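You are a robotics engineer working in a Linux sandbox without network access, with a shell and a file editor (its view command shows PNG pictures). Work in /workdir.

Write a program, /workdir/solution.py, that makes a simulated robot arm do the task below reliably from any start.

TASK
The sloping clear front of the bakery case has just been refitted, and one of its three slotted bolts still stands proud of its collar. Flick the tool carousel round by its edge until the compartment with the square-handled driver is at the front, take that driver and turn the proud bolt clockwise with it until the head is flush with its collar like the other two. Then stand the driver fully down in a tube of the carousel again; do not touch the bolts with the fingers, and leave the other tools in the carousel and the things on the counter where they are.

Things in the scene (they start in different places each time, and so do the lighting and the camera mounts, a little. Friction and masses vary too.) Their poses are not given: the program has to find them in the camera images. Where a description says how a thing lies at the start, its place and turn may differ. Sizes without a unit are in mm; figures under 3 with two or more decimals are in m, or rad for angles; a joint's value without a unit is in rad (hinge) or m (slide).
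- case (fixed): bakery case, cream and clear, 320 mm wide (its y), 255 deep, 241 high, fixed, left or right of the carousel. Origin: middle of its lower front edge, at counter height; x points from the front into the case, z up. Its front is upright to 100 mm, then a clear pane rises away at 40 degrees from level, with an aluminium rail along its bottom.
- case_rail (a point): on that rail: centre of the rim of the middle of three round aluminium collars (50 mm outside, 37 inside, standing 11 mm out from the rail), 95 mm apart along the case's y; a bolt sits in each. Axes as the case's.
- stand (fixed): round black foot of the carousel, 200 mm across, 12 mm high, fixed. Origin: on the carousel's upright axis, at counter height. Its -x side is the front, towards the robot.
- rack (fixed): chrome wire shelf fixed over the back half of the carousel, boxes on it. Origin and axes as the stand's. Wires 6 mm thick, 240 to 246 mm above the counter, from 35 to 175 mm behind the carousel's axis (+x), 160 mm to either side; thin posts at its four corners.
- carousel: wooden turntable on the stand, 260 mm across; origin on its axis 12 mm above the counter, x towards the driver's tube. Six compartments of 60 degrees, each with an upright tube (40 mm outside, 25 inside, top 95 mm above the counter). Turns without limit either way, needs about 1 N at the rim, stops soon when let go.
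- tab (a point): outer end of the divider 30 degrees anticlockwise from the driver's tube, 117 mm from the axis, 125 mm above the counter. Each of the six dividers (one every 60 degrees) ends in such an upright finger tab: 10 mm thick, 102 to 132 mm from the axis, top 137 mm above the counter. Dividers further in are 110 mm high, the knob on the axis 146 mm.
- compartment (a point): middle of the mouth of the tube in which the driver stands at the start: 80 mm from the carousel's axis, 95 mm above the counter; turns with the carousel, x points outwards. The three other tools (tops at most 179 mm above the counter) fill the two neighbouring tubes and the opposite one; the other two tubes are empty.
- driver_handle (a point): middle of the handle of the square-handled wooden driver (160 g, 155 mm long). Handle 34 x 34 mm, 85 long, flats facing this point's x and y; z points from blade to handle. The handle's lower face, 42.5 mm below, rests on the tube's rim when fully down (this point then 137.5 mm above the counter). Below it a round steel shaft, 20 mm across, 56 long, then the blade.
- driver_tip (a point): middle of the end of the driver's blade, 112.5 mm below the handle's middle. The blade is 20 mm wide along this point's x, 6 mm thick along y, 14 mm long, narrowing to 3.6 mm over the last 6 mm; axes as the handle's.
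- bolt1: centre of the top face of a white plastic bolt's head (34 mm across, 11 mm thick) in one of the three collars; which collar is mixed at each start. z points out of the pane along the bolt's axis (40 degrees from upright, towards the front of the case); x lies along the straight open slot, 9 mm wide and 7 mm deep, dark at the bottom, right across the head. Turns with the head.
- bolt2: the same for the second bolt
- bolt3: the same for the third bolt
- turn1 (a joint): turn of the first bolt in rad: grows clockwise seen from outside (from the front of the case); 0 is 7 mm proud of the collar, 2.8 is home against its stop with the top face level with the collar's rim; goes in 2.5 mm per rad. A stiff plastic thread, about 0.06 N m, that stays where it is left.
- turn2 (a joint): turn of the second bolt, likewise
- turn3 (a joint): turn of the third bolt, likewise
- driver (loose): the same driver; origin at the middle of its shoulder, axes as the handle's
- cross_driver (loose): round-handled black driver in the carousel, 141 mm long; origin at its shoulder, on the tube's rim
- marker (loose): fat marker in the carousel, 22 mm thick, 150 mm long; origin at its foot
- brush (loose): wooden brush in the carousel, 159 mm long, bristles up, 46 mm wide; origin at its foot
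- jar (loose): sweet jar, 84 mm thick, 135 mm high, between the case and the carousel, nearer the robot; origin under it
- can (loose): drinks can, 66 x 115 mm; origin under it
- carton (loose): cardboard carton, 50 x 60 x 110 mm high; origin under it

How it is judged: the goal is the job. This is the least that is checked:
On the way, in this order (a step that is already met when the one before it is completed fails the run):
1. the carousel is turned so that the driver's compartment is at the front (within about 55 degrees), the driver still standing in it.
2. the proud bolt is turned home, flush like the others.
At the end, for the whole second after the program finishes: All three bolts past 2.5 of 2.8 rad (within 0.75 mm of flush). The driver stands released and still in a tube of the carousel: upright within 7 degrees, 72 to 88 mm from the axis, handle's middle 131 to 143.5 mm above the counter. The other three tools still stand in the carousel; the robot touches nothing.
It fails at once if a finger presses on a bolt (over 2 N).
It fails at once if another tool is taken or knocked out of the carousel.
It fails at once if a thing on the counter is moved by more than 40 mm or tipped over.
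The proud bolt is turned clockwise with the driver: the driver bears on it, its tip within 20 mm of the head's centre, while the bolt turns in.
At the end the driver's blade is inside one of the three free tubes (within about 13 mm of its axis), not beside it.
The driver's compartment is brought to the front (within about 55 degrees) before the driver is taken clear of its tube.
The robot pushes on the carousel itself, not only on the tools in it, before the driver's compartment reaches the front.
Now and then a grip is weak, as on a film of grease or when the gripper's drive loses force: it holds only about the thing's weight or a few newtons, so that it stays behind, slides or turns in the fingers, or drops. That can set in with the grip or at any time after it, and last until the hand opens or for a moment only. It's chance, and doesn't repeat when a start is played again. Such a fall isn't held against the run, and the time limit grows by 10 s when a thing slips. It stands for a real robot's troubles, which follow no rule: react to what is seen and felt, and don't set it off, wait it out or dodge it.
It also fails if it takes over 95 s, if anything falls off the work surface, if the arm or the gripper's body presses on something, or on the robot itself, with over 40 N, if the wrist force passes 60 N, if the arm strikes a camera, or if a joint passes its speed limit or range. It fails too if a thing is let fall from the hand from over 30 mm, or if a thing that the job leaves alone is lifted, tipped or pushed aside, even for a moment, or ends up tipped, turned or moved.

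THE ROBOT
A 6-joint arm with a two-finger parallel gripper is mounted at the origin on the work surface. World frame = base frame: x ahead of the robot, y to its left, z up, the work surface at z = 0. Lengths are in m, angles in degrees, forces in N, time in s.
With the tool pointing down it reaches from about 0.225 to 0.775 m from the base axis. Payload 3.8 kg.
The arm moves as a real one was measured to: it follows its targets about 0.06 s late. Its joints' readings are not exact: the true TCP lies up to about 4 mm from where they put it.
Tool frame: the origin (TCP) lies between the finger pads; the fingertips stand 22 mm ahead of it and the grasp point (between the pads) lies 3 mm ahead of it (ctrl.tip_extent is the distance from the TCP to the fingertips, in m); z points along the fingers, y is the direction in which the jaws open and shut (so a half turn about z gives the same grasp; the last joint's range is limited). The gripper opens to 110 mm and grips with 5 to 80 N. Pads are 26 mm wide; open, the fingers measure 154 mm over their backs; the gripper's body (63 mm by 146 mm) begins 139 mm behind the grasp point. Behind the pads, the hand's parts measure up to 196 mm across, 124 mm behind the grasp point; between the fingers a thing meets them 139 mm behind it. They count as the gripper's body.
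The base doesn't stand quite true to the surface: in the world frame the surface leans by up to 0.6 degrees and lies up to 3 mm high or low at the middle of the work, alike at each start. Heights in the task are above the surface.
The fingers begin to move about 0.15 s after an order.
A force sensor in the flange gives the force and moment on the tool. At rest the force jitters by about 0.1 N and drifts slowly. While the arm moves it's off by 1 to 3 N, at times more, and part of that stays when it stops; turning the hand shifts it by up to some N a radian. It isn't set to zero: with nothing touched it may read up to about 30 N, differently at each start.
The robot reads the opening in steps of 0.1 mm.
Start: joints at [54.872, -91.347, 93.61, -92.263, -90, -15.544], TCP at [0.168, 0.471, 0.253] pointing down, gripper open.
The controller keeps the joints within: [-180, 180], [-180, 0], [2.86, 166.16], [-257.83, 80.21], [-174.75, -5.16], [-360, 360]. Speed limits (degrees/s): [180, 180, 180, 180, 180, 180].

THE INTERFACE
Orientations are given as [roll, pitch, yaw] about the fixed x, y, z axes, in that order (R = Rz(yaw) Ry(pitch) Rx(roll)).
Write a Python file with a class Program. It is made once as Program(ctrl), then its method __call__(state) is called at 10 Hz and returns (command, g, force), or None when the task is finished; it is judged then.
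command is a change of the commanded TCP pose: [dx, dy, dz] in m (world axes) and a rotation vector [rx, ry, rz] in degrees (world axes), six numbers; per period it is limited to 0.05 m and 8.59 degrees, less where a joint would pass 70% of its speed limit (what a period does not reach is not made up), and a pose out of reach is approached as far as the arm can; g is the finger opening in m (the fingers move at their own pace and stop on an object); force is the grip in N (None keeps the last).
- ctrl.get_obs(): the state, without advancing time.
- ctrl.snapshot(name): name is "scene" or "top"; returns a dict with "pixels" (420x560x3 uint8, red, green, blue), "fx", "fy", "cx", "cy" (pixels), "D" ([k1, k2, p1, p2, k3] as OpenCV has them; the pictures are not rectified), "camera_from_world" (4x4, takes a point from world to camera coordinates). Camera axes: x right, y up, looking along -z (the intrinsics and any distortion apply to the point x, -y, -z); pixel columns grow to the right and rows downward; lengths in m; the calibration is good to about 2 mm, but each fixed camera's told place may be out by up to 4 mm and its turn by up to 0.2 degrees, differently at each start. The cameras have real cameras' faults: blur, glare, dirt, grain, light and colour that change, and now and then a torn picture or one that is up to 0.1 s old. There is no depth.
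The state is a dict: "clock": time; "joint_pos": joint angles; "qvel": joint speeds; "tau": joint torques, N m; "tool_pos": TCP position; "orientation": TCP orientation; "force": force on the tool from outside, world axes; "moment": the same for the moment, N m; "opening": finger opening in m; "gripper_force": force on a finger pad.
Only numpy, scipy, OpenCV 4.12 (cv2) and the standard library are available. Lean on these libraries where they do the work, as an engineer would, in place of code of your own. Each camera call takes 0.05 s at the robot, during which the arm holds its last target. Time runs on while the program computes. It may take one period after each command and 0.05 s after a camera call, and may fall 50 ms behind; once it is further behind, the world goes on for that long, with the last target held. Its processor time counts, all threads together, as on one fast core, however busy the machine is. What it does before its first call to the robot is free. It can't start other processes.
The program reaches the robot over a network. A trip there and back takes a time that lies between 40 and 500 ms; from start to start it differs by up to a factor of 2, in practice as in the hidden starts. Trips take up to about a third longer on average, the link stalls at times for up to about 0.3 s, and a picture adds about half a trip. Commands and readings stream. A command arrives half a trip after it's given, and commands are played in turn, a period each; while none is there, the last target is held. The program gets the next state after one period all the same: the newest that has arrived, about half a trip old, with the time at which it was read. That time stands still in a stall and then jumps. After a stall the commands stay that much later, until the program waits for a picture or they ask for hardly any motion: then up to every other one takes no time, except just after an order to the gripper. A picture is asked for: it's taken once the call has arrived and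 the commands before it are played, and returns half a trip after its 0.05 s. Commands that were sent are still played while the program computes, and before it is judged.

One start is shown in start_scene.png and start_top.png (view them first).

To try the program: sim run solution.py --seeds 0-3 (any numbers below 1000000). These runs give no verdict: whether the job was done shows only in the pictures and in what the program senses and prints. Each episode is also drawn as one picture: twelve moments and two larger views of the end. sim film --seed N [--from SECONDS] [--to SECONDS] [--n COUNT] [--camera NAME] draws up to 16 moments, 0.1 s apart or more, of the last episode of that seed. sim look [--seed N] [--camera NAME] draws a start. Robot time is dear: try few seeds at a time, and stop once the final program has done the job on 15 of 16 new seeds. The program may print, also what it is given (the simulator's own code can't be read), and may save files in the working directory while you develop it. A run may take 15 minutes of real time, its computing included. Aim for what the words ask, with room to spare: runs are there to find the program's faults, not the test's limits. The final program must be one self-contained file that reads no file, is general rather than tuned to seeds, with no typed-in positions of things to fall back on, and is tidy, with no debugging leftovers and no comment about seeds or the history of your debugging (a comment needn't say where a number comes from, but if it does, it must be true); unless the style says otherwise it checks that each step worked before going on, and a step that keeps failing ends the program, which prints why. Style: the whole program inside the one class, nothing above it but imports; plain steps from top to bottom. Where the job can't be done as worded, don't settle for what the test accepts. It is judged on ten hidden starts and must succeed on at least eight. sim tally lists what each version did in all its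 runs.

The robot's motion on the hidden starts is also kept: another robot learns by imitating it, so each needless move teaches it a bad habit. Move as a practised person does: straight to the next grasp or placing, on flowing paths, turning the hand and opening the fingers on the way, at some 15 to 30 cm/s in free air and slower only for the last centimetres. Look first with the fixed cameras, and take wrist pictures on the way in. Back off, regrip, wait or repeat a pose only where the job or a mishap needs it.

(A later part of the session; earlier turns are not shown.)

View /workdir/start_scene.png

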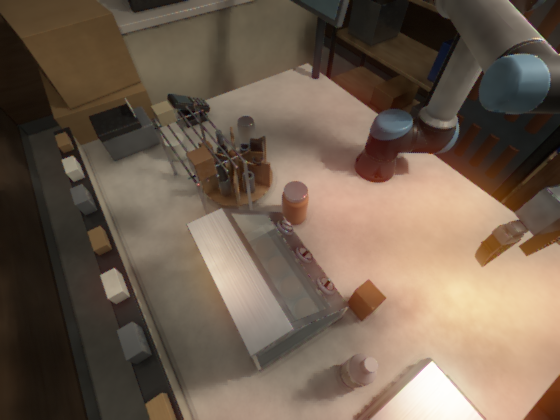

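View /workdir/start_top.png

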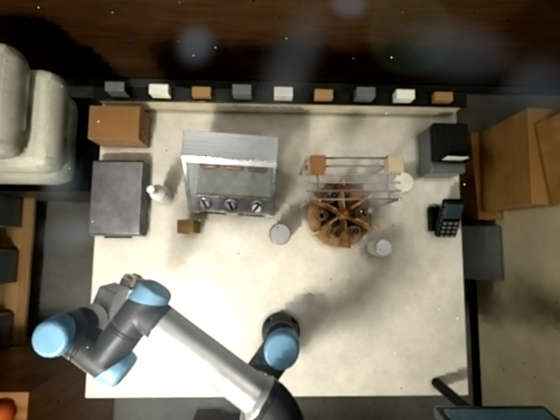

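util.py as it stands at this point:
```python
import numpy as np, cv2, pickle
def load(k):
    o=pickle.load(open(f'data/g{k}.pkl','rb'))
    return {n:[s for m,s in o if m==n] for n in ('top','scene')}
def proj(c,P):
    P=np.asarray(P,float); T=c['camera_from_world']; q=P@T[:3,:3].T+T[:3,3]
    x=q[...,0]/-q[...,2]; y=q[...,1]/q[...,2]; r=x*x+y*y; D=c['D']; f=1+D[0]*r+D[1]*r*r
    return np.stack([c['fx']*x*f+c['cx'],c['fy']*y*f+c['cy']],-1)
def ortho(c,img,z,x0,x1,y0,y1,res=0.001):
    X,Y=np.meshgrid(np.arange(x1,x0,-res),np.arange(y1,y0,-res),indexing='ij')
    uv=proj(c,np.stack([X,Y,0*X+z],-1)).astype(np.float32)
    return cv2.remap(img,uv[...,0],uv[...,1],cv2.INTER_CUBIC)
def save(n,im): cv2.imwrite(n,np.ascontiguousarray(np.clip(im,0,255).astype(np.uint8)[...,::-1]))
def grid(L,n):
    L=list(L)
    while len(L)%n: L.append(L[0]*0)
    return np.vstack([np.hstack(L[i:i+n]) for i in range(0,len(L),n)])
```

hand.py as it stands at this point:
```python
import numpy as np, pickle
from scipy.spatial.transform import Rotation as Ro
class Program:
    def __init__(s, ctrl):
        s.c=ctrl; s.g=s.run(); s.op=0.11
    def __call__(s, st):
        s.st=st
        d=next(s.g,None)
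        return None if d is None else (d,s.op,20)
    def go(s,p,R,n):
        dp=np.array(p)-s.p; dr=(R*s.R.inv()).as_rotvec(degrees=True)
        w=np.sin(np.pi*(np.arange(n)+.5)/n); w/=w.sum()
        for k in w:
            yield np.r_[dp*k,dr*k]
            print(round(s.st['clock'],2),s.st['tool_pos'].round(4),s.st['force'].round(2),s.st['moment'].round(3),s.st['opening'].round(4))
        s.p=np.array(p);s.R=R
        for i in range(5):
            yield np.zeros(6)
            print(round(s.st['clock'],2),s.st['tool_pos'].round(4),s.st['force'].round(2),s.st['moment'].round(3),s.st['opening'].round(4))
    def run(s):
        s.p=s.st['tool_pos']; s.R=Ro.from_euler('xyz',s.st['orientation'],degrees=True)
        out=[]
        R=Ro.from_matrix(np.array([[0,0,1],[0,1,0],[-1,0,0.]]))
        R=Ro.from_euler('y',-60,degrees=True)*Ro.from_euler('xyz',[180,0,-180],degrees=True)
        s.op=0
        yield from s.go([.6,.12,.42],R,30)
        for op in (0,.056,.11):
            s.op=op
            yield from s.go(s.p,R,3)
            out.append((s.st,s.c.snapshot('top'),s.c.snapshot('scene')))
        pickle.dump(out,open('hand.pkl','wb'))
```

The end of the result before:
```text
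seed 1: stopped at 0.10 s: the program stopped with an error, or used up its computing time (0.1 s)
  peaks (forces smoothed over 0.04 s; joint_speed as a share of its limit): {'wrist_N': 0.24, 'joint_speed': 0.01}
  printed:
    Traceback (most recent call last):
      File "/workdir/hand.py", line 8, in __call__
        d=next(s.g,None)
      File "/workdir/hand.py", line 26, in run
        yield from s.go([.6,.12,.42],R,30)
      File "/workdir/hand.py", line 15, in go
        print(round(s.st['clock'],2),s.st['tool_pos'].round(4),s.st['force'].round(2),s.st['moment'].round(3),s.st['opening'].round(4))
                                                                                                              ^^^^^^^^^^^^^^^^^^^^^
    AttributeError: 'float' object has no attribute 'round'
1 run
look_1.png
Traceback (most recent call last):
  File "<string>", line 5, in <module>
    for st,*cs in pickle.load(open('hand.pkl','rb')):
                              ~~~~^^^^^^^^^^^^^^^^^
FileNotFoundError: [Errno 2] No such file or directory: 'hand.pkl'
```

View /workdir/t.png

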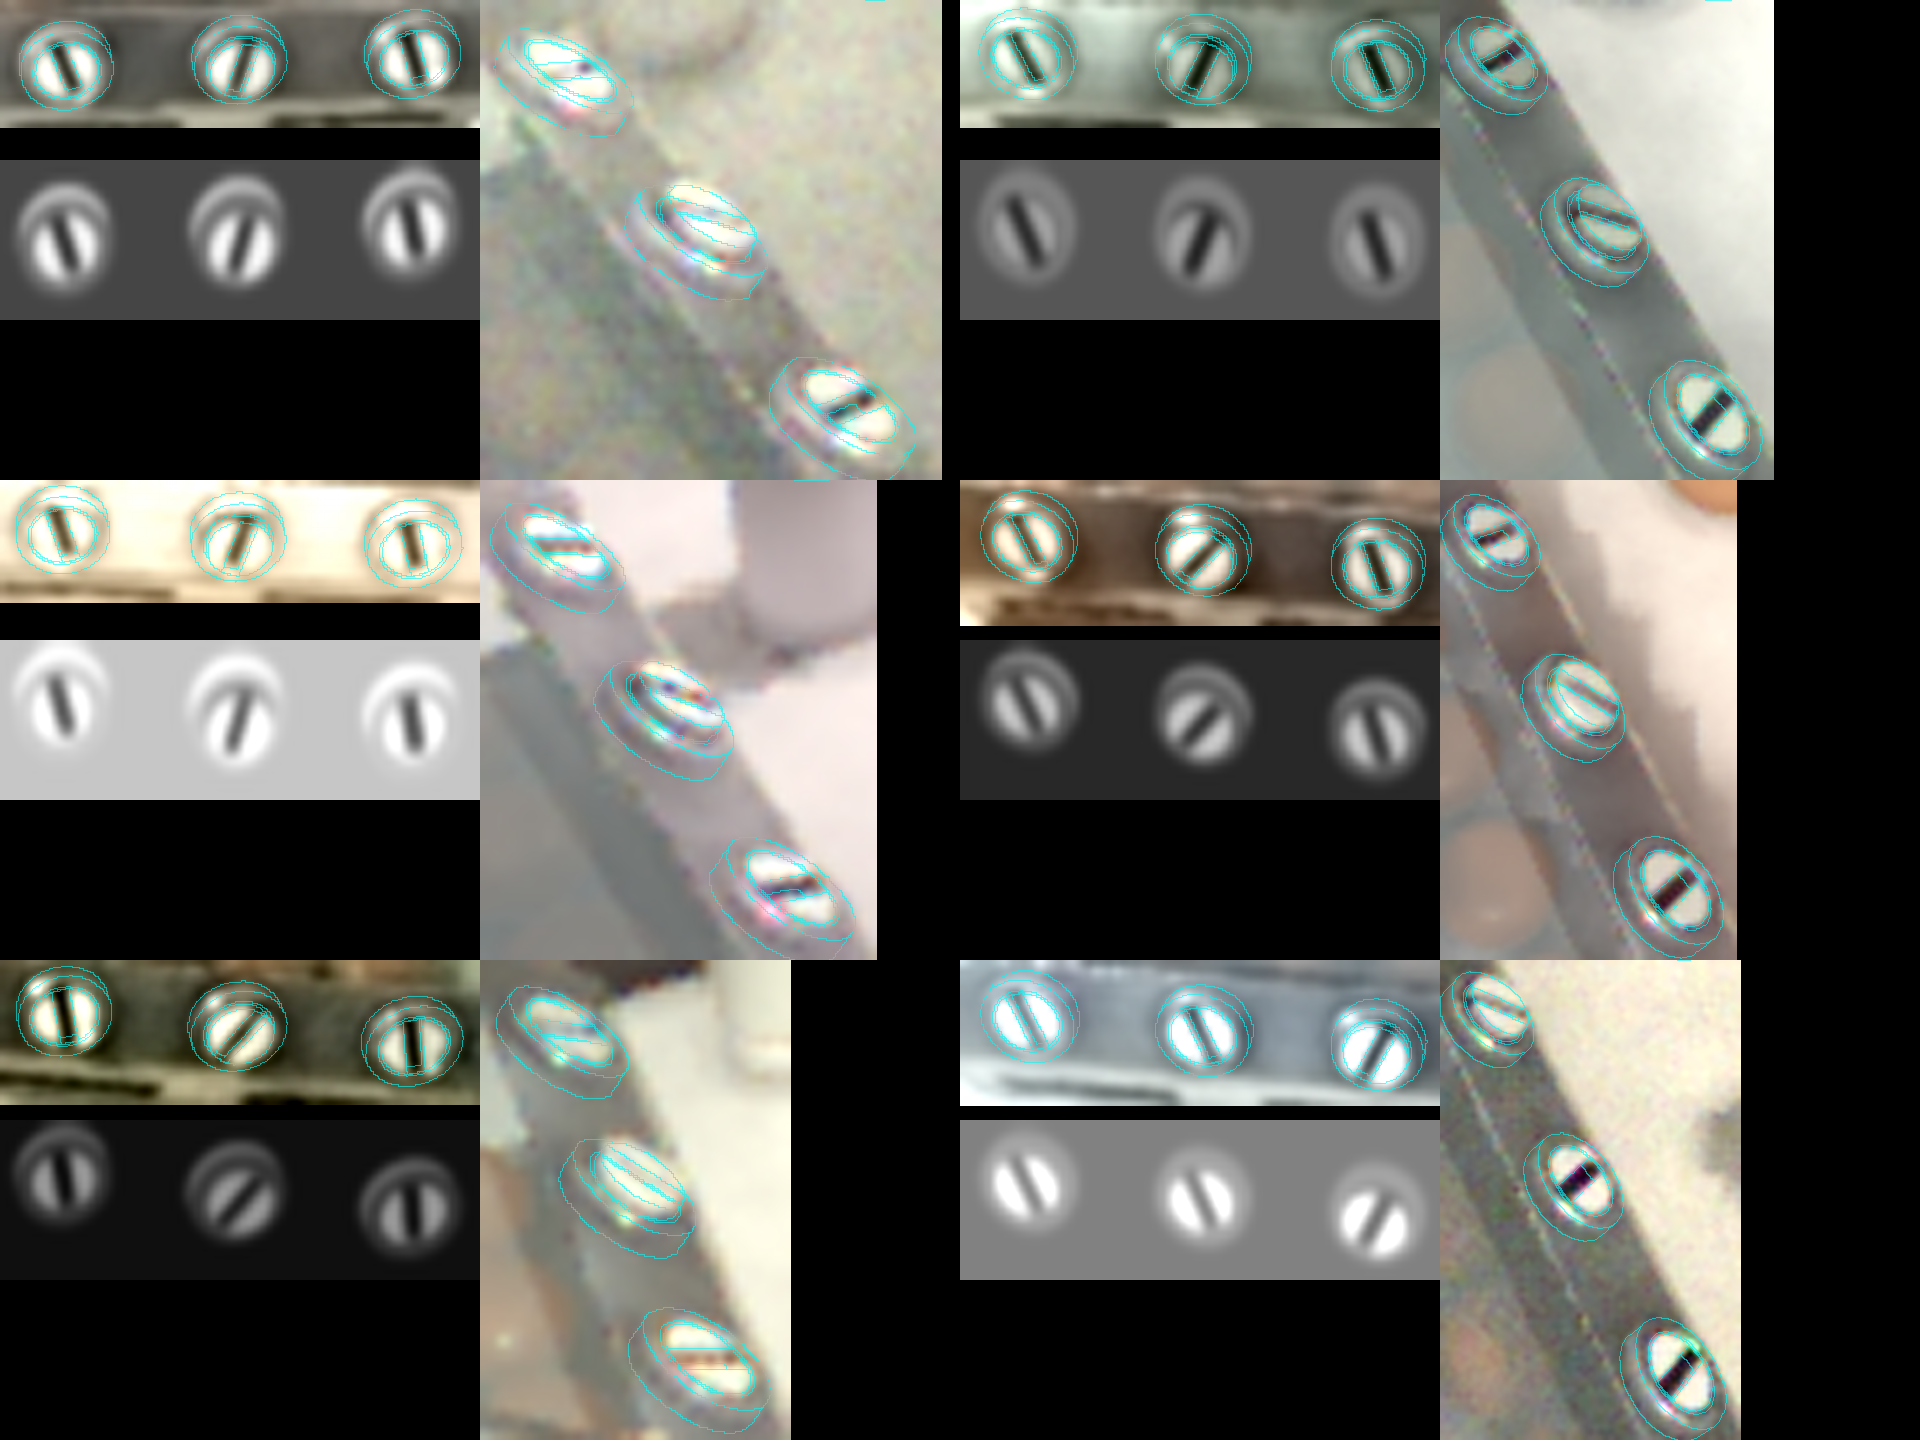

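```bash
cd /workdir; sed -i "s/s.st\['opening'\].round(4)/round(s.st['opening'],4)/" hand.py; sim run hand.py --seeds 1; python3 -c "
from util import *
from scipy.spatial.transform import Rotation as Ro
L=[]
for st,*cs in pickle.load(open('hand.pkl','rb')):
  R=Ro.from_euler('xyz',st['orientation'],degrees=True).as_matrix()
  for c in cs:
    Z,Y=np.meshgrid(np.arange(.05,-.25,-.0005),np.arange(-.12,.12,.0005),indexing='ij')
    uv=proj(c,np.dstack([0*Y,Y,Z])@R.T+st['tool_pos']).astype(np.float32)
    im=cv2.remap(c['pixels'],uv,None,cv2.INTER_CUBIC); im[20::40,::4]=(255,0,0); im[::4,::40]=(255,0,0); im[100,::2]=(0,255,0)
    L.append(im)
save('t.png',grid(L[::2]+L[1::2],3))"; ls pics
```

View /workdir/t.png

```text
seed 1: ran (8.09 s)
  peaks (forces smoothed over 0.04 s; joint_speed as a share of its limit): {'wrist_N': 0.59, 'joint_speed': 0.22}
  printed:
    0.07 [0.1676 0.471  0.2531] [  2.63 -17.2   -8.02] [ 0.053 -0.06   0.219] 0.1106
    0.17 [0.1686 0.4703 0.2534] [  2.1  -15.69  -7.48] [ 0.128 -0.001  0.207] 0.1106
    0.27 [0.1715 0.4679 0.2545] [  2.2  -16.26  -8.67] [0.099 0.008 0.207] 0.0906
    0.37 [0.1769 0.4636 0.2567] [  1.75 -16.87  -8.4 ] [0.091 0.038 0.221] 0.0514
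    0.47 [0.1845 0.4574 0.2596] [  1.91 -16.03  -7.69] [0.035 0.079 0.213] 0.0119
    0.57 [0.1943 0.4495 0.2634] [  2.71 -15.77  -7.01] [-0.016  0.136  0.223] 0.0015
    0.67 [0.2062 0.4399 0.268 ] [  0.97 -16.59  -9.44] [-0.087  0.193  0.228] 0.0004
    0.77 [0.22   0.4287 0.2733] [  1.87 -16.12  -8.97] [-0.154  0.265  0.225] 0.0004
    0.87 [0.2357 0.416  0.2793] [  0.97 -16.95  -9.17] [-0.221  0.36   0.232] 0.0004
    0.97 [0.2529 0.402  0.286 ] [  2.05 -17.02  -8.68] [-0.304  0.466  0.241] 0.0004
    1.07 [0.2716 0.3869 0.2932] [ -0.49 -17.9   -8.21] [-0.38   0.571  0.228] 0.0004
    1.17 [0.2915 0.3708 0.3009] [ -0.98 -18.46 -10.16] [-0.464  0.687  0.246] 0.0004
    1.27 [0.3124 0.3538 0.309 ] [  0.93 -17.2   -7.86] [-0.53   0.816  0.218] 0.0004
    1.37 [0.3341 0.3362 0.3174] [  1.27 -17.33  -7.04] [-0.588  0.946  0.211] 0.0004
    1.47 [0.3564 0.3181 0.3259] [  0.73 -16.9  -10.04] [-0.638  1.067  0.201] 0.0004
    1.57 [0.3789 0.2999 0.3347] [ -0.59 -17.49  -9.57] [-0.688  1.19   0.201] 0.0004
    1.67 [0.4015 0.2815 0.3434] [ -2.35 -16.69  -9.12] [-0.687  1.317  0.173] 0.0004
    1.77 [0.4239 0.2633 0.352 ] [ -2.01 -17.61  -8.76] [-0.701  1.442  0.142] 0.0004
    1.87 [0.4459 0.2454 0.3605] [ -1.39 -17.82  -5.56] [-0.7    1.559  0.138] 0.0004
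    1.97 [0.4671 0.2281 0.3687] [ -1.27 -16.55  -8.76] [-0.688  1.657  0.108] 0.0004
    2.07 [0.4875 0.2115 0.3766] [ -1.59 -17.85  -9.75] [-0.684  1.769  0.099] 0.0004
    2.17 [0.5067 0.1959 0.384 ] [ -0.22 -17.22 -10.89] [-0.637  1.853  0.073] 0.0004
    2.27 [0.5246 0.1813 0.3909] [ -0.06 -18.11  -8.94] [-0.607  1.932  0.072] 0.0004
    2.37 [0.541  0.168  0.3972] [ -0.54 -17.52  -9.56] [-0.55   1.981  0.046] 0.0004
    2.47 [0.5556 0.1561 0.4029] [ -1.4  -18.72 -10.28] [-0.518  2.041  0.034] 0.0004
    2.57 [0.5683 0.1457 0.4077] [ -1.39 -17.31 -11.32] [-0.475  2.082  0.033] 0.0004
    2.67 [0.579  0.1371 0.4118] [ -1.54 -17.6   -9.09] [-0.447  2.127  0.029] 0.0004
    2.77 [0.5876 0.13   0.4152] [ -2.17 -17.56  -9.83] [-0.402  2.149  0.013] 0.0004
    2.87 [0.594  0.1249 0.4176] [ -1.51 -16.85 -10.52] [-0.391  2.171  0.018] 0.0004
    2.97 [0.598  0.1216 0.4191] [ -2.24 -17.53 -10.34] [-0.368  2.193  0.023] 0.0004
    3.07 [0.5997 0.1202 0.4199] [ -2.19 -17.43 -10.35] [-0.346  2.229  0.046] 0.0004
    3.17 [0.6    0.1199 0.4199] [ -2.33 -17.16 -10.57] [-0.332  2.273  0.077] 0.0004
    3.27 [0.6  0.12 0.42] [ -2.1  -16.97 -10.69] [-0.342  2.278  0.072] 0.0004
    3.37 [0.6  0.12 0.42] [ -2.16 -17.03 -10.4 ] [-0.321  2.276  0.063] 0.0004
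    3.47 [0.6    0.12   0.4201] [ -2.   -17.1  -10.57] [-0.33   2.269  0.068] 0.0004
    3.57 [0.6    0.12   0.4201] [ -2.2  -17.1  -10.88] [-0.327  2.272  0.069] 0.0004
    3.67 [0.6  0.12 0.42] [ -2.2  -16.84 -10.68] [-0.338  2.276  0.076] 0.0004
    3.77 [0.6  0.12 0.42] [ -2.31 -16.93 -10.9 ] [-0.327  2.275  0.076] 0.0004
    3.87 [0.6    0.12   0.4201] [ -2.15 -16.83 -10.79] [-0.331  2.28   0.085] 0.0004
    3.97 [0.6  0.12 0.42] [ -1.81 -17.03 -10.56] [-0.323  2.287  0.082] 0.0004
    4.07 [0.6  0.12 0.42] [ -1.75 -16.81 -10.51] [-0.327  2.271  0.081] 0.0004
    4.17 [0.6    0.1199 0.42  ] [ -2.4  -16.99 -10.86] [-0.332  2.269  0.087] 0.0004
    4.27 [0.6  0.12 0.42] [ -2.27 -16.99 -10.61] [-0.327  2.271  0.085] 0.0004
    4.67 [0.6  0.12 0.42] [ -2.28 -17.1  -10.65] [-0.335  2.28   0.086] 0.0004
    4.77 [0.6  0.12 0.42] [ -2.17 -16.43 -10.85] [-0.336  2.284  0.08 ] 0.0004
    4.87 [0.6  0.12 0.42] [ -1.92 -17.03 -10.78] [-0.331  2.269  0.076] 0.0204
    4.97 [0.6  0.12 0.42] [ -2.36 -16.93 -10.91] [-0.321  2.273  0.083] 0.0502
    5.07 [0.6  0.12 0.42] [ -2.17 -17.24 -10.57] [-0.325  2.291  0.078] 0.0553
    5.17 [0.6  0.12 0.42] [ -2.29 -16.84 -10.96] [-0.316  2.27   0.082] 0.0559
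    5.27 [0.6  0.12 0.42] [ -2.35 -16.72 -10.61] [-0.329  2.279  0.087] 0.056
    5.37 [0.6  0.12 0.42] [ -2.07 -16.83 -10.41] [-0.334  2.288  0.066] 0.056
    5.77 [0.6  0.12 0.42] [ -2.56 -16.83 -10.77] [-0.328  2.27   0.069] 0.056
    5.87 [0.6    0.12   0.4201] [ -1.8  -16.79 -10.56] [-0.332  2.264  0.085] 0.056
    5.97 [0.6  0.12 0.42] [ -2.43 -16.73 -10.6 ] [-0.332  2.276  0.07 ] 0.0758
    6.07 [0.6  0.12 0.42] [ -2.29 -16.88 -10.87] [-0.325  2.277  0.079] 0.1046
    6.17 [0.6  0.12 0.42] [ -2.34 -17.22 -10.74] [-0.333  2.275  0.083] 0.1094
    6.27 [0.6  0.12 0.42] [ -2.42 -16.87 -10.74] [-0.335  2.282  0.075] 0.11
    6.37 [0.6  0.12 0.42] [ -2.33 -17.24 -10.79] [-0.327  2.27   0.085] 0.11
    6.47 [0.6  0.12 0.42] [ -2.2  -16.78 -10.74] [-0.338  2.279  0.068] 0.11
seed 1 drawn, picture: /workdir/pics/film_14_1.png
1 run
film_14_1.png
look_1.png
```

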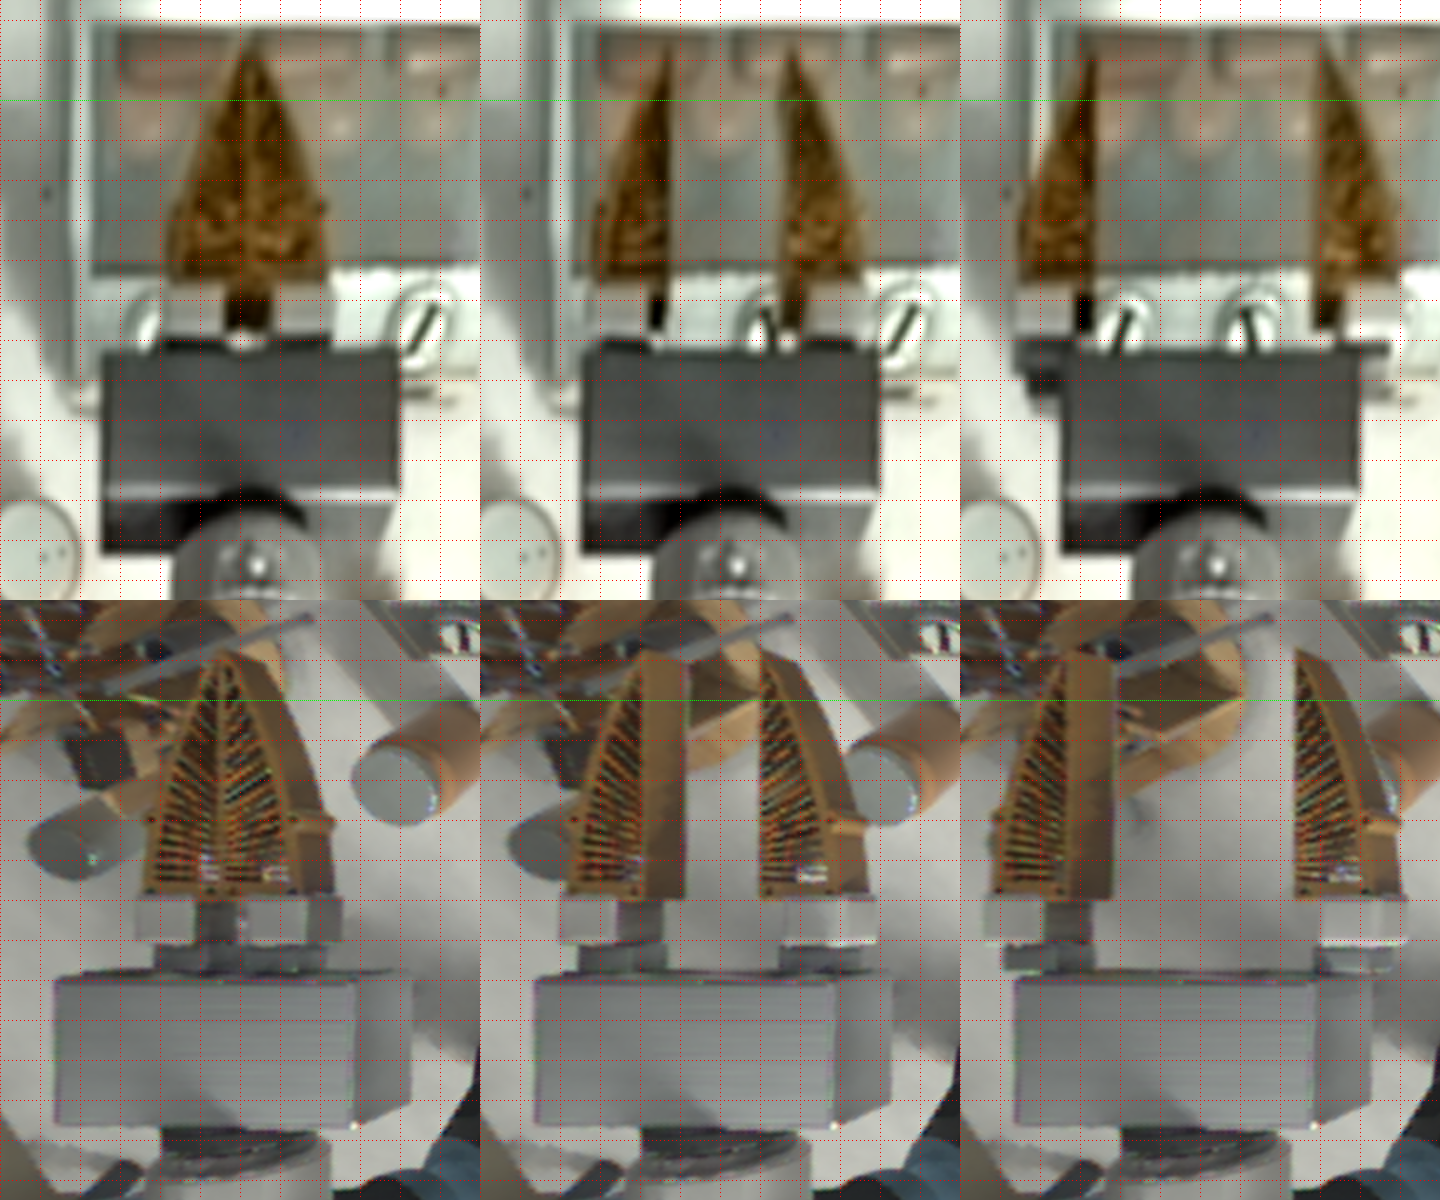

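```bash
cd /workdir; cat > solution.py <<'E'
import cv2
import numpy as np
from scipy.spatial.transform import Rotation, Slerp


class Program:
    """Turn the carousel, take the square driver, drive the proud bolt home, put the driver back."""

    class Failed(Exception):
        """A step that cannot be made to work."""

    PERIOD = 0.1
    UP = np.array([0.0, 0.0, 1.0])
    SLOPE = np.radians(40)      # of the pane
    RAIL_HEIGHT = 0.134         # of the collars' rims
    HOME = 2.8                  # turn of a flush bolt, rad
    PITCH = 0.0025              # m per rad
    GRASP_HEIGHT = 0.142        # of the TCP, on a driver that stands in its tube
    TIP_HEIGHT = 0.025          # of that driver's tip
    GRIP = 60.0

    def __init__(self, ctrl):
        cv2.setNumThreads(1)
        self.ctrl = ctrl
        self.opening = 0.11
        self.steps = self.job()

    def __call__(self, state):
        self.state = state
        try:
            command = next(self.steps, None)
        except self.Failed as why:
            print("Stopped:", why)
            return None
        return None if command is None else (command, self.opening, self.GRIP)

    # ------------------------------------------------------------------ the job

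    def job(self):
        self.pos, self.rot = self.measured_pose()
        self.survey()
        yield from self.bring_driver_to_front()
        yield from self.take_driver()
        yield from self.drive_bolt()
        yield from self.put_driver_back()

    def survey(self):
        views = self.look(2)
        self.find_carousel(views)
        self.find_bolts(views)

    def bring_driver_to_front(self):
        reach, radius, low = np.radians(78), 0.126, 0.137
        lead, contact = np.radians(14), np.radians(7.5)
        for sweep in range(4):
            off = self.wrap(self.wheel[2] - self.wheel[3] - np.pi)
            if abs(off) < np.radians(20):
                return
            if sweep == 0:
                way = -np.sign(off)
            if abs(off) < np.pi / 2:
                way = -np.sign(off)
            need = (-way * off) % (2 * np.pi)
            tabs = (-need + np.pi / 6) % (np.pi / 3) + np.pi / 3 * np.arange(-2, 1)
            tab = tabs[tabs - lead >= -reach][0]
            if sweep:
                now = way * self.wrap(np.arctan2(*(self.wheel[:2] - self.pos[:2])[::-1]) - self.wheel[3])
                tab = max([tab] + [t for t in tabs if tab <= t and t + need - contact < reach])
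            start, end = tab - lead, min(tab + need - contact, reach)

            def on_rim(angle, r, z, speed):
                a = self.wheel[3] + np.pi + way * angle
                return np.array([*self.wheel[:2], z]) + self.rz(a)[:, 0] * r, self.down(a), speed

            self.opening = 0.0
            if sweep:
                legs = [on_rim(now - 0.04, radius + 0.004, low + 0.02, 0.15)]
                legs += [on_rim(a, radius + 0.01, low + 0.045, 0.25) for a in np.linspace(now - 0.08, start, 8)]
            else:
                legs = [on_rim(start, radius + 0.02, 0.225, 0.28)]
                legs += [on_rim(start, radius, low + 0.04, 0.2)]
            legs += [on_rim(start, radius, low, 0.12), on_rim(start + lead - contact, radius, low, 0.08)]
            legs += [on_rim(a, radius, low, 0.17) for a in np.linspace(start + lead - contact, end - 0.1, 16)[1:]]
            legs += [on_rim(end, radius, low, 0.05)]
            yield from self.glide(legs)
            self.wheel[2] += way * (end + contact - tab)
            if abs(self.wrap(self.wheel[2] - self.wheel[3] - np.pi)) < np.radians(20):
                yield from self.hold(1)
                self.check_carousel()
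        raise self.Failed("the carousel does not come round")

    def take_driver(self):
        x, y, angle, _, twist = self.wheel
        grasp = np.array([x, y, self.GRASP_HEIGHT]) + 0.08 * self.rz(angle)[:, 0]
        rot = self.nearest(self.down(angle + twist + np.pi / 2))
        out = self.rz(angle)[:, 0]
        yield from self.glide([(self.pos * (1, 1, 0) + 0.19 * self.UP + 0.008 * out, self.rot, 0.2),
                               (self.pos * (1, 1, 0) + 0.225 * self.UP + 0.03 * out, self.rot, 0.25, 0.064),
                               (grasp + 0.085 * self.UP, rot, 0.25),
                               (grasp + 0.02 * self.UP, rot, 0.15), (grasp, rot, 0.08)])
        self.opening = 0.0
        yield from self.hold(8)
        self.seat = self.pos, self.rot
        self.tip = np.array([0, 0, self.GRASP_HEIGHT - self.TIP_HEIGHT])

    def drive_bolt(self):
        centre, pane, turn = self.bolt
        rot = self.nearest(self.facing(turn))
        hover = centre + pane[:, 2] * (self.PITCH * (self.HOME - turn) + 0.02) - rot @ self.tip
        pos, upright = self.seat
        self.route = [(pos + 0.08 * self.UP, upright), (pos + 0.165 * self.UP + (-0.02, 0, 0), upright), (hover + 0.05 * pane[:, 2], rot)]
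        yield from self.glide([(pos + 0.01 * self.UP, upright, 0.06), (*self.route[0], 0.15), (*self.route[1], 0.25), (*self.route[2], 0.25), (hover, rot, 0.12)])
        yield from self.hold(3)
        self.look(2)
        yield from self.hold(3)

    def put_driver_back(self):
        pos, upright = self.seat
        yield from self.glide([(*self.route[2], 0.15), (*self.route[1], 0.25), (*self.route[0], 0.2)])
        yield from self.hold(3)
        zero = self.state["force"]
        while self.pos[2] > pos[2] and np.linalg.norm(self.state["force"] - zero) < 8:
            yield self.step(self.pos - 0.002 * self.UP)
        yield from self.hold(5)
        self.opening = 0.064
        yield from self.hold(5)
        yield from self.glide([(self.pos + 0.09 * self.UP, self.rot, 0.2)])

    # ------------------------------------------------------------------ motion

    @staticmethod
    def wrap(angle):
        return (angle + np.pi) % (2 * np.pi) - np.pi

    @staticmethod
    def rz(angle):
        c, s = np.cos(angle), np.sin(angle)
        return np.array([[c, -s, 0], [s, c, 0], [0, 0, 1]])

    def down(self, yaw):
        """The hand pointing down."""
        return self.rz(yaw) * (1, -1, -1)

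    def facing(self, turn):
        """The hand pointing at the pane, its jaws along the slot of a bolt at this turn."""
        return self.bolt[1] @ self.down(np.pi / 2 - turn)

    def nearest(self, rot):
        """The same grasp or its half turn, whichever is nearer the hand."""
        return rot if rot[:, 1] @ self.rot[:, 1] >= 0 else rot * (-1, -1, 1)

    def measured_pose(self):
        rot = Rotation.from_euler("xyz", self.state["orientation"], degrees=True)
        return np.array(self.state["tool_pos"]), rot.as_matrix()

    def step(self, pos, rot=None):
        """The command that takes the target to this pose."""
        rot = self.rot if rot is None else rot
        command = np.r_[pos - self.pos, Rotation.from_matrix(rot @ self.rot.T).as_rotvec(degrees=True)]
        self.pos, self.rot = np.array(pos), rot
        return command

    def hold(self, periods):
        for _ in range(periods):
            yield np.zeros(6)

    def glide(self, legs):
        """Flow through legs of (position, rotation, speed[, opening on the way]), corners rounded."""
        points = np.array([self.pos] + [leg[0] for leg in legs])
        turns = Rotation.from_matrix([self.rot] + [leg[1] for leg in legs])
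        spans = np.maximum(np.linalg.norm(np.diff(points, axis=0), axis=1) / [leg[2] for leg in legs],
                           (turns[1:] * turns[:-1].inv()).magnitude() / np.radians(80))
        times = np.r_[0, np.cumsum(spans + 1e-6)]
        blend = np.linspace(-0.3, 0, 13)
        slerp = Slerp(times, turns)
        for now in np.arange(1, np.ceil((times[-1] + 0.3) / self.PERIOD) + 1) * self.PERIOD:
            for leg, start in zip(legs, times):
                if len(leg) > 3 and now >= start:
                    self.opening = leg[3]
            t = np.clip(now + blend, 0, times[-1])
            yield self.step([np.interp(t, times, axis).mean() for axis in points.T], slerp(t).mean().as_matrix())

    # ------------------------------------------------------------------ finding things

    def find_carousel(self, views):
        ground = self.grid(0.004, 0.05)
        r = np.hypot(*np.mgrid[-45:46, -45:46]) * 0.004
        inside, around = r < 0.125, (r > 0.14) & (r < 0.18)
        kernel = np.float32(inside / inside.sum() - around / around.sum())
        score = 0
        for view in views:
            warmth = cv2.remap(view["tone"], np.float32(self.project(view, ground)), None, cv2.INTER_LINEAR)[..., 1]
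            score = score + cv2.filter2D(np.clip(warmth - np.median(warmth), 0, 1), -1, kernel)
        x, y, _ = ground[np.unravel_index(score.argmax(), score.shape)]

        def bare(p, eye):
            return self.carousel_shapes(p, eye, tools=False)

        cuts = self.cut_out(views, [self.prism(self.disc(x, y, 0.15, 0.15), 0.15)], "tone", 2, 1.4)
        p = min(([x, y, a, 0, 0] for a in np.radians(np.arange(0, 60, 7.5))), key=lambda p: self.misfit(cuts, bare, p))
        p = self.fit(cuts, bare, p, [0.02, 0.02, 0.3, 0.1, 0], [0.004, 0.004, 0.04, 0.03, 0], 4)
        cuts = self.cut_out(views, [self.prism(self.disc(*p[:2], 0.17, 0.14), 0.16)], "tone", 2, 0.8)
        p = self.fit(cuts, bare, p, [0.02, 0.02, 0.3, 0.1, 0], [0.003, 0.003, 0.03, 0.02, 0], 4, shift=0.9)
        options = [p + (0, 0, k * np.pi / 3, 0, 0) for k in range(6)]
        self.costs = [self.misfit(cuts, self.carousel_shapes, p) for p in options]
        p = options[np.argmin(self.costs)]
        self.wheel = self.fit(cuts, self.carousel_shapes, p, [0.02, 0.02, 0.3, 0.1, 0.3],
                              [0.003, 0.003, 0.03, 0.02, 0.2], 3, shift=0.9)
        self.wheel_shifts = [cut["shift"] for cut in cuts]

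    def check_carousel(self):
        views = self.look(1)
        cuts = self.cut_out(views, [self.prism(self.disc(*self.wheel[:2], 0.17, 0.14), 0.16)], "tone", 3, 0.8, self.wheel_shifts)
        self.wheel = self.fit(cuts, self.carousel_shapes, self.wheel, [0, 0, 0.1, 0, 0.3], [0, 0, 0.03, 0, 0.2], 4)

    def find_bolts(self, views):
        step = 0.002
        ground = self.grid(step, self.RAIL_HEIGHT)
        flush = proud = 0
        for view in views:
            grey = view["grey"][..., 0]
            grey = grey / (np.sqrt(cv2.GaussianBlur((grey - cv2.GaussianBlur(grey, (0, 0), 3)) ** 2, (0, 0), 5)) + 3)
            uv = np.float32(self.project(view, ground))
            up, left = (np.float32(self.project(view, ground + 0.01 * axis)) - uv for axis in self.pane(0).T[:2])
            slots = []
            for turn in np.radians([-20, 5, 30], dtype=np.float32):
                along = np.cos(turn) * up - np.sin(turn) * left
                across = np.sin(turn) * up + np.cos(turn) * left
                g = np.array([[cv2.remap(grey, uv + a * along + b * across, None, cv2.INTER_LINEAR)
                               for a in (-0.6, 0, 0.6)] for b in (-1, 0, 1)])
                dark_line = (np.minimum(g[0], g[2]) - g[1]).min(0).clip(0, 2)
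                slots.append(cv2.blur(cv2.dilate(dark_line, np.ones((5, 5))), (3, 3)))
            flush, proud = flush + slots[0], proud + np.maximum(slots[1], slots[2])
        flush, proud = np.sqrt(np.abs([flush, proud]))
        found = []
        for yaw in np.radians(np.arange(-24, 25, 1.5)):
            pitch = np.round(0.095 * self.rz(yaw)[:2, 1] / step).astype(int)
            f, p = (np.array([np.roll(m, i * pitch, (0, 1)) for i in (-1, 0, 1)]) for m in (flush, proud))
            score = f.sum(0) + (p - f).max(0)
            found.append((score.max(), *ground[np.unravel_index(score.argmax(), score.shape)], yaw))
        rail = np.array(max(found)[1:])

        def collars(p, radius):
            return [self.disc(0, y, 0, radius) @ self.pane(p[3]).T + p[:3] for y in (-0.095, 0, 0.095)]

        tries = []
        for which in np.eye(3):
            cuts = self.cut_out(views, collars(rail, 0.028), "grey", 4, 0.7)
            p = self.fit(cuts, self.rail_shapes, np.r_[rail, np.where(which, 0.3, self.HOME)],
                         np.r_[0.01, 0.01, 0.001, 0.05, 0.3 * which], np.r_[0.001, 0.001, 0.001, 0.01, 0.1 * which], 4, shift=0.9)
            tries.append((self.misfit(cuts, self.rail_shapes, p), which, p, [cut["shift"] for cut in cuts]))
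        _, which, p, shifts = min(tries, key=lambda t: t[0])
        cuts = self.cut_out(views, collars(p, 0.024), "grey", 5, 0.7, shifts)
        p = self.fit(cuts, self.rail_shapes, np.r_[p[:2], self.RAIL_HEIGHT, p[3:]], np.r_[0.01, 0.01, 0, 0.05, 0.3 * which],
                     np.r_[0.001, 0.001, 0, 0.01, 0.1 * which], 6, shift=0.9)
        self.rail, self.rail_shifts = p, [cut["shift"] for cut in cuts]
        i = which.argmax()
        self.bolt = [p[:3] + (i - 1) * 0.095 * self.pane(p[3])[:, 1], self.pane(p[3]), p[4 + i]]

    # ------------------------------------------------------------------ models: convex shapes, far to near

    @staticmethod
    def disc(x, y, z, radius):
        a = np.arange(24) * np.pi / 12
        return np.c_[np.cos(a), np.sin(a), 0 * a] * radius + (x, y, z)

    @staticmethod
    def rect(x, y, z, half_x, half_y):
        return np.array([[1, 1, 0], [-1, 1, 0], [-1, -1, 0], [1, -1, 0]]) * (half_x, half_y, 0) + (x, y, z)

    @staticmethod
    def prism(face, depth):
        return np.concatenate([face, face - (0, 0, depth)])

    def pane(self, yaw):
        """Axes of the pane: up the slope, along the rail, outwards."""
        c, s = np.cos(self.SLOPE), np.sin(self.SLOPE)
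        return self.rz(yaw) @ np.array([[c, 0, -s], [0, 1, 0], [s, 0, c]])

    def carousel_shapes(self, p, eye, tools=True):
        x, y, angle, rack_yaw, twist = p
        azimuth = np.arctan2(eye[1] - y, eye[0] - x)
        rim, wall, tab = self.disc(0.08, 0, 0.095, 0.02), self.rect(0.056, 0, 0.11, 0.046, 0.004), self.rect(0.117, 0, 0.137, 0.015, 0.005)
        tube = [(6, self.prism(rim, 0.075)), (7, rim), (8, self.disc(0.08, 0, 0.095, 0.0125))]
        handle = self.rect(0, 0, 0.18, 0.017, 0.017) @ self.rz(twist).T + (0.08, 0, 0)
        other = self.prism(self.disc(0.08, 0, 0.172, 0.012), 0.077)
        held = {0: [(10, self.prism(handle, 0.085)), (11, handle)], 1: [(12, other)], 3: [(12, other)], 5: [(12, other)]}
        parts = []
        for k in range(6):
            a = angle + k * np.pi / 3
            side = 2 + int(np.sin(a + np.pi / 6 - azimuth) > 0)
            parts.append((a, tube + (held.get(k, []) if tools else [])))
            parts.append((a + np.pi / 6, [(side, self.prism(wall, 0.09)), (4, wall), (side, self.prism(tab, 0.117)), (4, tab)]))
        parts.sort(key=lambda part: np.cos(part[0] - azimuth))
        parts.insert(0, (0, [(1, self.prism(self.disc(0, 0, 0.022, 0.13), 0.01))]))
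        parts.append((0, [(5, self.prism(self.disc(0, 0, 0.14, 0.014), 0.018))]))
        parts.append((rack_yaw, [(9, self.prism(self.rect(d, 0, 0.245, 0.002, 0.16), 0.004)) for d in np.linspace(0.035, 0.175, 6)]))
        return [(label, points @ self.rz(a).T + (x, y, 0)) for a, group in parts for label, points in group]

    def bolt_shapes(self, centre, pane, turn, eye):
        h = self.PITCH * (self.HOME - turn)
        axes = pane @ self.rz(-turn)
        sight = (eye - centre) @ axes
        rim, head, slot = self.disc(0, 0, 0, 0.025), self.disc(0, 0, h, 0.017), self.rect(0, 0, h, 0.0164, 0.0045)
        floor = np.clip(slot + 0.007 * sight / sight[2], slot.min(0), slot.max(0))
        shapes = [self.prism(rim, 0.011), rim, self.disc(0, 0, 0, 0.0185), self.prism(head, h), head, slot, floor]
        return [(label + 1, points @ axes.T + centre) for label, points in enumerate(shapes)]

    def rail_shapes(self, p, eye):
        pane = self.pane(p[3])
        return [shape for i in range(3) for shape in self.bolt_shapes(p[:3] + (i - 1) * 0.095 * pane[:, 1], pane, p[4 + i], eye)]

    def arm_shapes(self):
        """Boxes round the arm's links and the hand, to leave out of a picture."""
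        q = np.radians(self.state["joint_pos"])
        pos, rot = self.measured_pose()
        ahead, side, _ = self.rz(q[0]).T
        shoulder = 0.163 * self.UP
        elbow = shoulder + 0.425 * (np.cos(q[1]) * ahead - np.sin(q[1]) * self.UP)
        wrist = elbow + 0.392 * (np.cos(q[1] + q[2]) * ahead - np.sin(q[1] + q[2]) * self.UP)
        flange, last = pos - 0.22 * rot[:, 2], pos - 0.32 * rot[:, 2]
        ball = np.concatenate([np.roll(self.disc(0, 0, 0, 0.055), i, 1) for i in range(3)])
        links = [(elbow, wrist), (wrist, wrist + 0.14 * side), (wrist + 0.14 * side, last), (last, flange)]
        hand = [self.prism(self.rect(0, 0, -0.12, 0.036, 0.078), 0.1),
                np.concatenate([self.rect(0, 0, 0.022, 0.015, self.state["opening"] / 2 + 0.004),
                                self.rect(0, 0, -0.12, 0.018, self.state["opening"] / 2 + 0.055)])]
        return [np.concatenate([ball + a, ball + b]) for a, b in links] + [points @ rot.T + pos for points in hand]

    # ------------------------------------------------------------------ fitting models to pictures

    def look(self, count):
        """One view per camera, the mean of some pictures."""
        views = []
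        for name in ("top", "scene"):
            shots = [self.ctrl.snapshot(name) for _ in range(count)]
            rgb = np.mean([shot["pixels"] for shot in shots], axis=0, dtype=np.float32)
            red, green, blue = cv2.split(np.log(rgb + 12))
            to_camera = shots[0]["camera_from_world"]
            views.append(dict(shots[0], eye=-to_camera[:3, :3].T @ to_camera[:3, 3], shift=np.zeros(2),
                              grey=rgb.mean(2, keepdims=True), arm=self.arm_shapes(),
                              tone=cv2.merge([(red + green + blue) / 3, 2 * (red - blue), 3 * (red - green)])))
        return views

    @staticmethod
    def grid(step, height):
        """Points over the part of the counter that the arm reaches."""
        x, y = np.mgrid[0.25:0.8:step, -0.55:0.55:step]
        return np.dstack([x, y, np.full_like(x, height)])

    @staticmethod
    def project(view, points):
        q = points @ view["camera_from_world"][:3, :3].T + view["camera_from_world"][:3, 3]
        x, y = -q[..., 0] / q[..., 2], q[..., 1] / q[..., 2]
        k1, k2, p1, p2, k3 = view["D"]
        r = x * x + y * y
        f = 1 + r * (k1 + r * (k2 + r * k3))
        u, v = x * f + 2 * p1 * x * y + p2 * (r + 2 * x * x), y * f + p1 * (r + 2 * y * y) + 2 * p2 * x * y
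        return np.stack([view["fx"] * u + view["cx"], view["fy"] * v + view["cy"]], -1) + view["shift"]

    def paint(self, cut, shapes, scale):
        """The labels of the shapes as the camera sees them, at scale times its resolution."""
        uv = self.project(cut, np.concatenate([points for _, points in shapes]))
        uv = np.round(((uv - cut["corner"] + 0.5) * scale - 0.5) * 16).astype(np.int32)
        labels = np.zeros(cut["size"][::-1] * scale, np.uint8)
        for label, points in shapes:
            cv2.fillConvexPoly(labels, cv2.convexHull(uv[:len(points)]), label, cv2.LINE_8, 4)
            uv = uv[len(points):]
        return labels

    def cut_out(self, views, region, channel, scale, blur, shifts=None):
        """The part of each view that shows the region and is not hidden by the arm."""
        cuts = []
        for i, view in enumerate(views):
            cut = dict(view, scale=scale, blur=blur, shift=view["shift"] if shifts is None else shifts[i])
            uv = self.project(cut, np.concatenate(region))
            limit = np.array(view["pixels"].shape[1::-1])
            low = np.clip(uv.min(0) - 2, 0, limit - 8).astype(int)
            high = np.clip(uv.max(0) + 4, low + 8, limit).astype(int)
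            cut.update(corner=low, size=high - low, image=view[channel][low[1]:high[1], low[0]:high[0]])
            cut["mask"] = self.paint(cut, [(1, points) for points in region] + [(0, points) for points in view["arm"]], 1) > 0
            cuts.append(cut)
        return cuts

    @staticmethod
    def soften(cut, image):
        """A finely drawn image as the camera would give it."""
        small = cv2.resize(image, tuple(cut["size"]), interpolation=cv2.INTER_AREA)
        return np.atleast_3d(cv2.GaussianBlur(small, (0, 0), cut["blur"]))

    @staticmethod
    def detail(cut, image):
        """The masked pixels, with most of the slow changes of light taken out."""
        weight = np.float32(cut["mask"])[..., None]
        local, share = (np.atleast_3d(cv2.GaussianBlur(m, (0, 0), 4)) for m in (image * weight, weight))
        return (image - 0.8 * local / (share + 1e-6))[cut["mask"]]

    def compare(self, cut, shapes):
        """Give each label its best colour. Returns the colours, what is left over and what was to explain."""
        labels = self.paint(cut, shapes, cut["scale"])
        count = max(label for label, _ in shapes) + 1
        a = self.detail(cut, np.dstack([self.soften(cut, np.float32(labels == i)) for i in range(count)]))
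        b = self.detail(cut, cut["image"] - cut["image"][cut["mask"]].mean(0))
        colours = np.float32(np.linalg.solve(a.T @ a + 0.3 * np.eye(count), a.T @ b))
        return colours, b - a @ colours, b

    def misfit(self, cuts, model, p):
        """Log of the share of the pictures that the model leaves unexplained."""
        shares = []
        for cut in cuts:
            if cut["mask"].sum() > 50:
                _, rest, whole = self.compare(cut, model(np.asarray(p), cut["eye"]))
                shares.append((np.linalg.norm(rest, axis=1).sum() + 1e-6) / (np.linalg.norm(whole, axis=1).sum() + 1e-6))
        return np.log(shares).sum()

    def fit(self, cuts, model, guess, spread, steps, rounds, shift=0.0):
        """Robust Gauss-Newton on the parameters that have a step, and on each camera's error in pixels."""
        n = len(guess)
        p = np.concatenate([guess] + [cut["shift"] for cut in cuts])
        prior = np.r_[guess, np.zeros(len(p) - n)] if shift else p.copy()
        stiffness = 1 / (np.r_[spread, np.full(len(p) - n, shift)] + 1e-7) ** 2
        for _ in range(rounds):
            normal, pull = np.diag(stiffness), stiffness * (prior - p)
            for k, cut in enumerate(cuts):
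                if cut["mask"].sum() <= 50:
                    continue
                colours, rest, _ = self.compare(cut, model(p[:n], cut["eye"]))

                def render(q):
                    return self.soften(cut, colours.take(self.paint(cut, model(q, cut["eye"]), cut["scale"]), axis=0))

                slope = np.zeros((rest.size, len(p)))
                for i in np.flatnonzero(steps):
                    d = np.eye(n)[i] * steps[i]
                    slope[:, i] = self.detail(cut, render(p[:n] + d) - render(p[:n] - d)).ravel() / (2 * steps[i])
                if shift:
                    for i, gradient in enumerate(np.gradient(render(p[:n]), axis=(1, 0))):
                        slope[:, n + 2 * k + i] = -self.detail(cut, gradient).ravel()
                error = (rest ** 2).sum(1)
                weight = np.repeat(1 / (6 * (np.median(error) + error / 4) + 1e-6), rest.shape[1])
                normal += slope.T @ (slope * weight[:, None])
                pull += slope.T @ (weight * rest.ravel())
            change = np.linalg.solve(normal, pull)
            p = p + 1.3 * change
            for k, cut in enumerate(cuts):
                cut["shift"] = p[n + 2 * k:n + 2 * k + 2]
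        return p[:n]
E
cat > hooks.py <<'E'


import pickle, os, time, sys
class Spy:
    def __init__(s, c, log): s.c=c; s.log=log; s.tip_extent=c.tip_extent
    def get_obs(s): return s.c.get_obs()
    def snapshot(s, n):
        o=s.c.snapshot(n); s.log['shots'].append((n,o,len(s.log['rows']))); return o
Base=Program
class Program(Base):
    def __init__(s, ctrl):
        s.log=dict(shots=[],rows=[],ev=[])
        super().__init__(Spy(ctrl,s.log))
    def note(s,*a):
        print(f"{s.state['clock']:.1f}",*[np.round(x,4) if isinstance(x,(np.ndarray,float,np.floating)) else x for x in a])
    def dump(s):
        key=round(float(s.log['shots'][0][1]['camera_from_world'][0,3])*1e6)
        import json
        keys=json.load(open('keys.json')) if os.path.exists('keys.json') else {}
        name=keys.get(str(key),f'k{key}')
        pickle.dump(s.log,open(f'runs/{name}.pkl','wb')); print('log',name)
    def __call__(s, st):
        try: r=super().__call__(st)
        except Exception:
            s.dump(); raise
        f=s.steps; names=[]
        while f is not None and getattr(f,'gi_frame',None): names.append(f.gi_code.co_name); f=f.gi_yieldfrom
        s.log['rows'].append(dict(st,pos=s.pos,rot=s.rot,g=s.opening,where='/'.join(names[1:])))
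        if r is None or st['clock']>93: s.dump()
        return r
def wrap(name,show):
    if not hasattr(Base,name): return
    f=getattr(Base,name)
    def g(s,*a,**k):
        before={n:pickle.loads(pickle.dumps(v)) for n,v in s.__dict__.items() if n not in('ctrl','steps','log','empty')}
        t=time.process_time(); r=f(s,*a,**k); s.note(name,f'{time.process_time()-t:.2f}s',*show(s,r,before))
        s.log['ev'].append((name,len(s.log['rows']),len(s.log['shots']),before)); return r
    setattr(Program,name,g)
wrap('find_carousel',lambda s,r,b:[s.wheel[:2],np.degrees(s.wheel[2:]).round(1),(np.array(s.costs)-min(s.costs)).round(3) if hasattr(s,'costs') else ''])
wrap('check_carousel',lambda s,r,b:[np.degrees(b['wheel'][2:]).round(1),np.degrees(s.wheel[2:]).round(1)])
wrap('find_bolts',lambda s,r,b:[s.rail])
wrap('find_tip',lambda s,r,b:[r])
E
mkdir -p runs; python3 -c "
from util import *; import json
json.dump({str(round(float(load(k)['top'][0]['camera_from_world'][0,3])*1e6)):f's{k}' for k in range(12)},open('keys.json','w'))"
cat > go.sh <<'E'
cat solution.py hooks.py > dev.py; sim run dev.py --seeds $1
E
sh go.sh 0-1
```

```text
seed 0: ran (24.32 s, 0.91 s of it while the program computed)
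  peaks (forces smoothed over 0.04 s; joint_speed as a share of its limit): {'wrist_N': 3.79, 'joint_speed': 0.56}
  printed:
    0.0 find_carousel 0.58s [0.4874 0.2681] [36.3 -5.3 -6.6] [0.    0.057 0.048 0.07  0.041 0.054]
    0.0 find_bolts 0.46s [ 0.5176 -0.1578  0.134   0.0495  2.8     0.2517  2.8   ]
    6.3 check_carousel 0.12s [170.2  -5.3  -6.6] [173.   -5.3 -34. ]
    log s0
seed 1: ran (26.19 s, 0.87 s of it while the program computed)
  peaks (forces smoothed over 0.04 s; joint_speed as a share of its limit): {'wrist_N': 6.29, 'joint_speed': 0.54}
  printed:
    0.0 find_carousel 0.44s [ 0.534  -0.2661] [324.    5.   13.8] [0.112 0.064 0.081 0.081 0.112 0.   ]
    0.0 find_bolts 0.48s [ 0.5669  0.1953  0.134  -0.0177  2.8     0.4315  2.8   ]
    7.8 check_carousel 0.10s [189.5   5.   13.8] [187.2   5.   32. ]
    log s1
seed 0 drawn, picture: /workdir/pics/film_16_0.png
seed 1 drawn, picture: /workdir/pics/film_16_1.png
2 run
```

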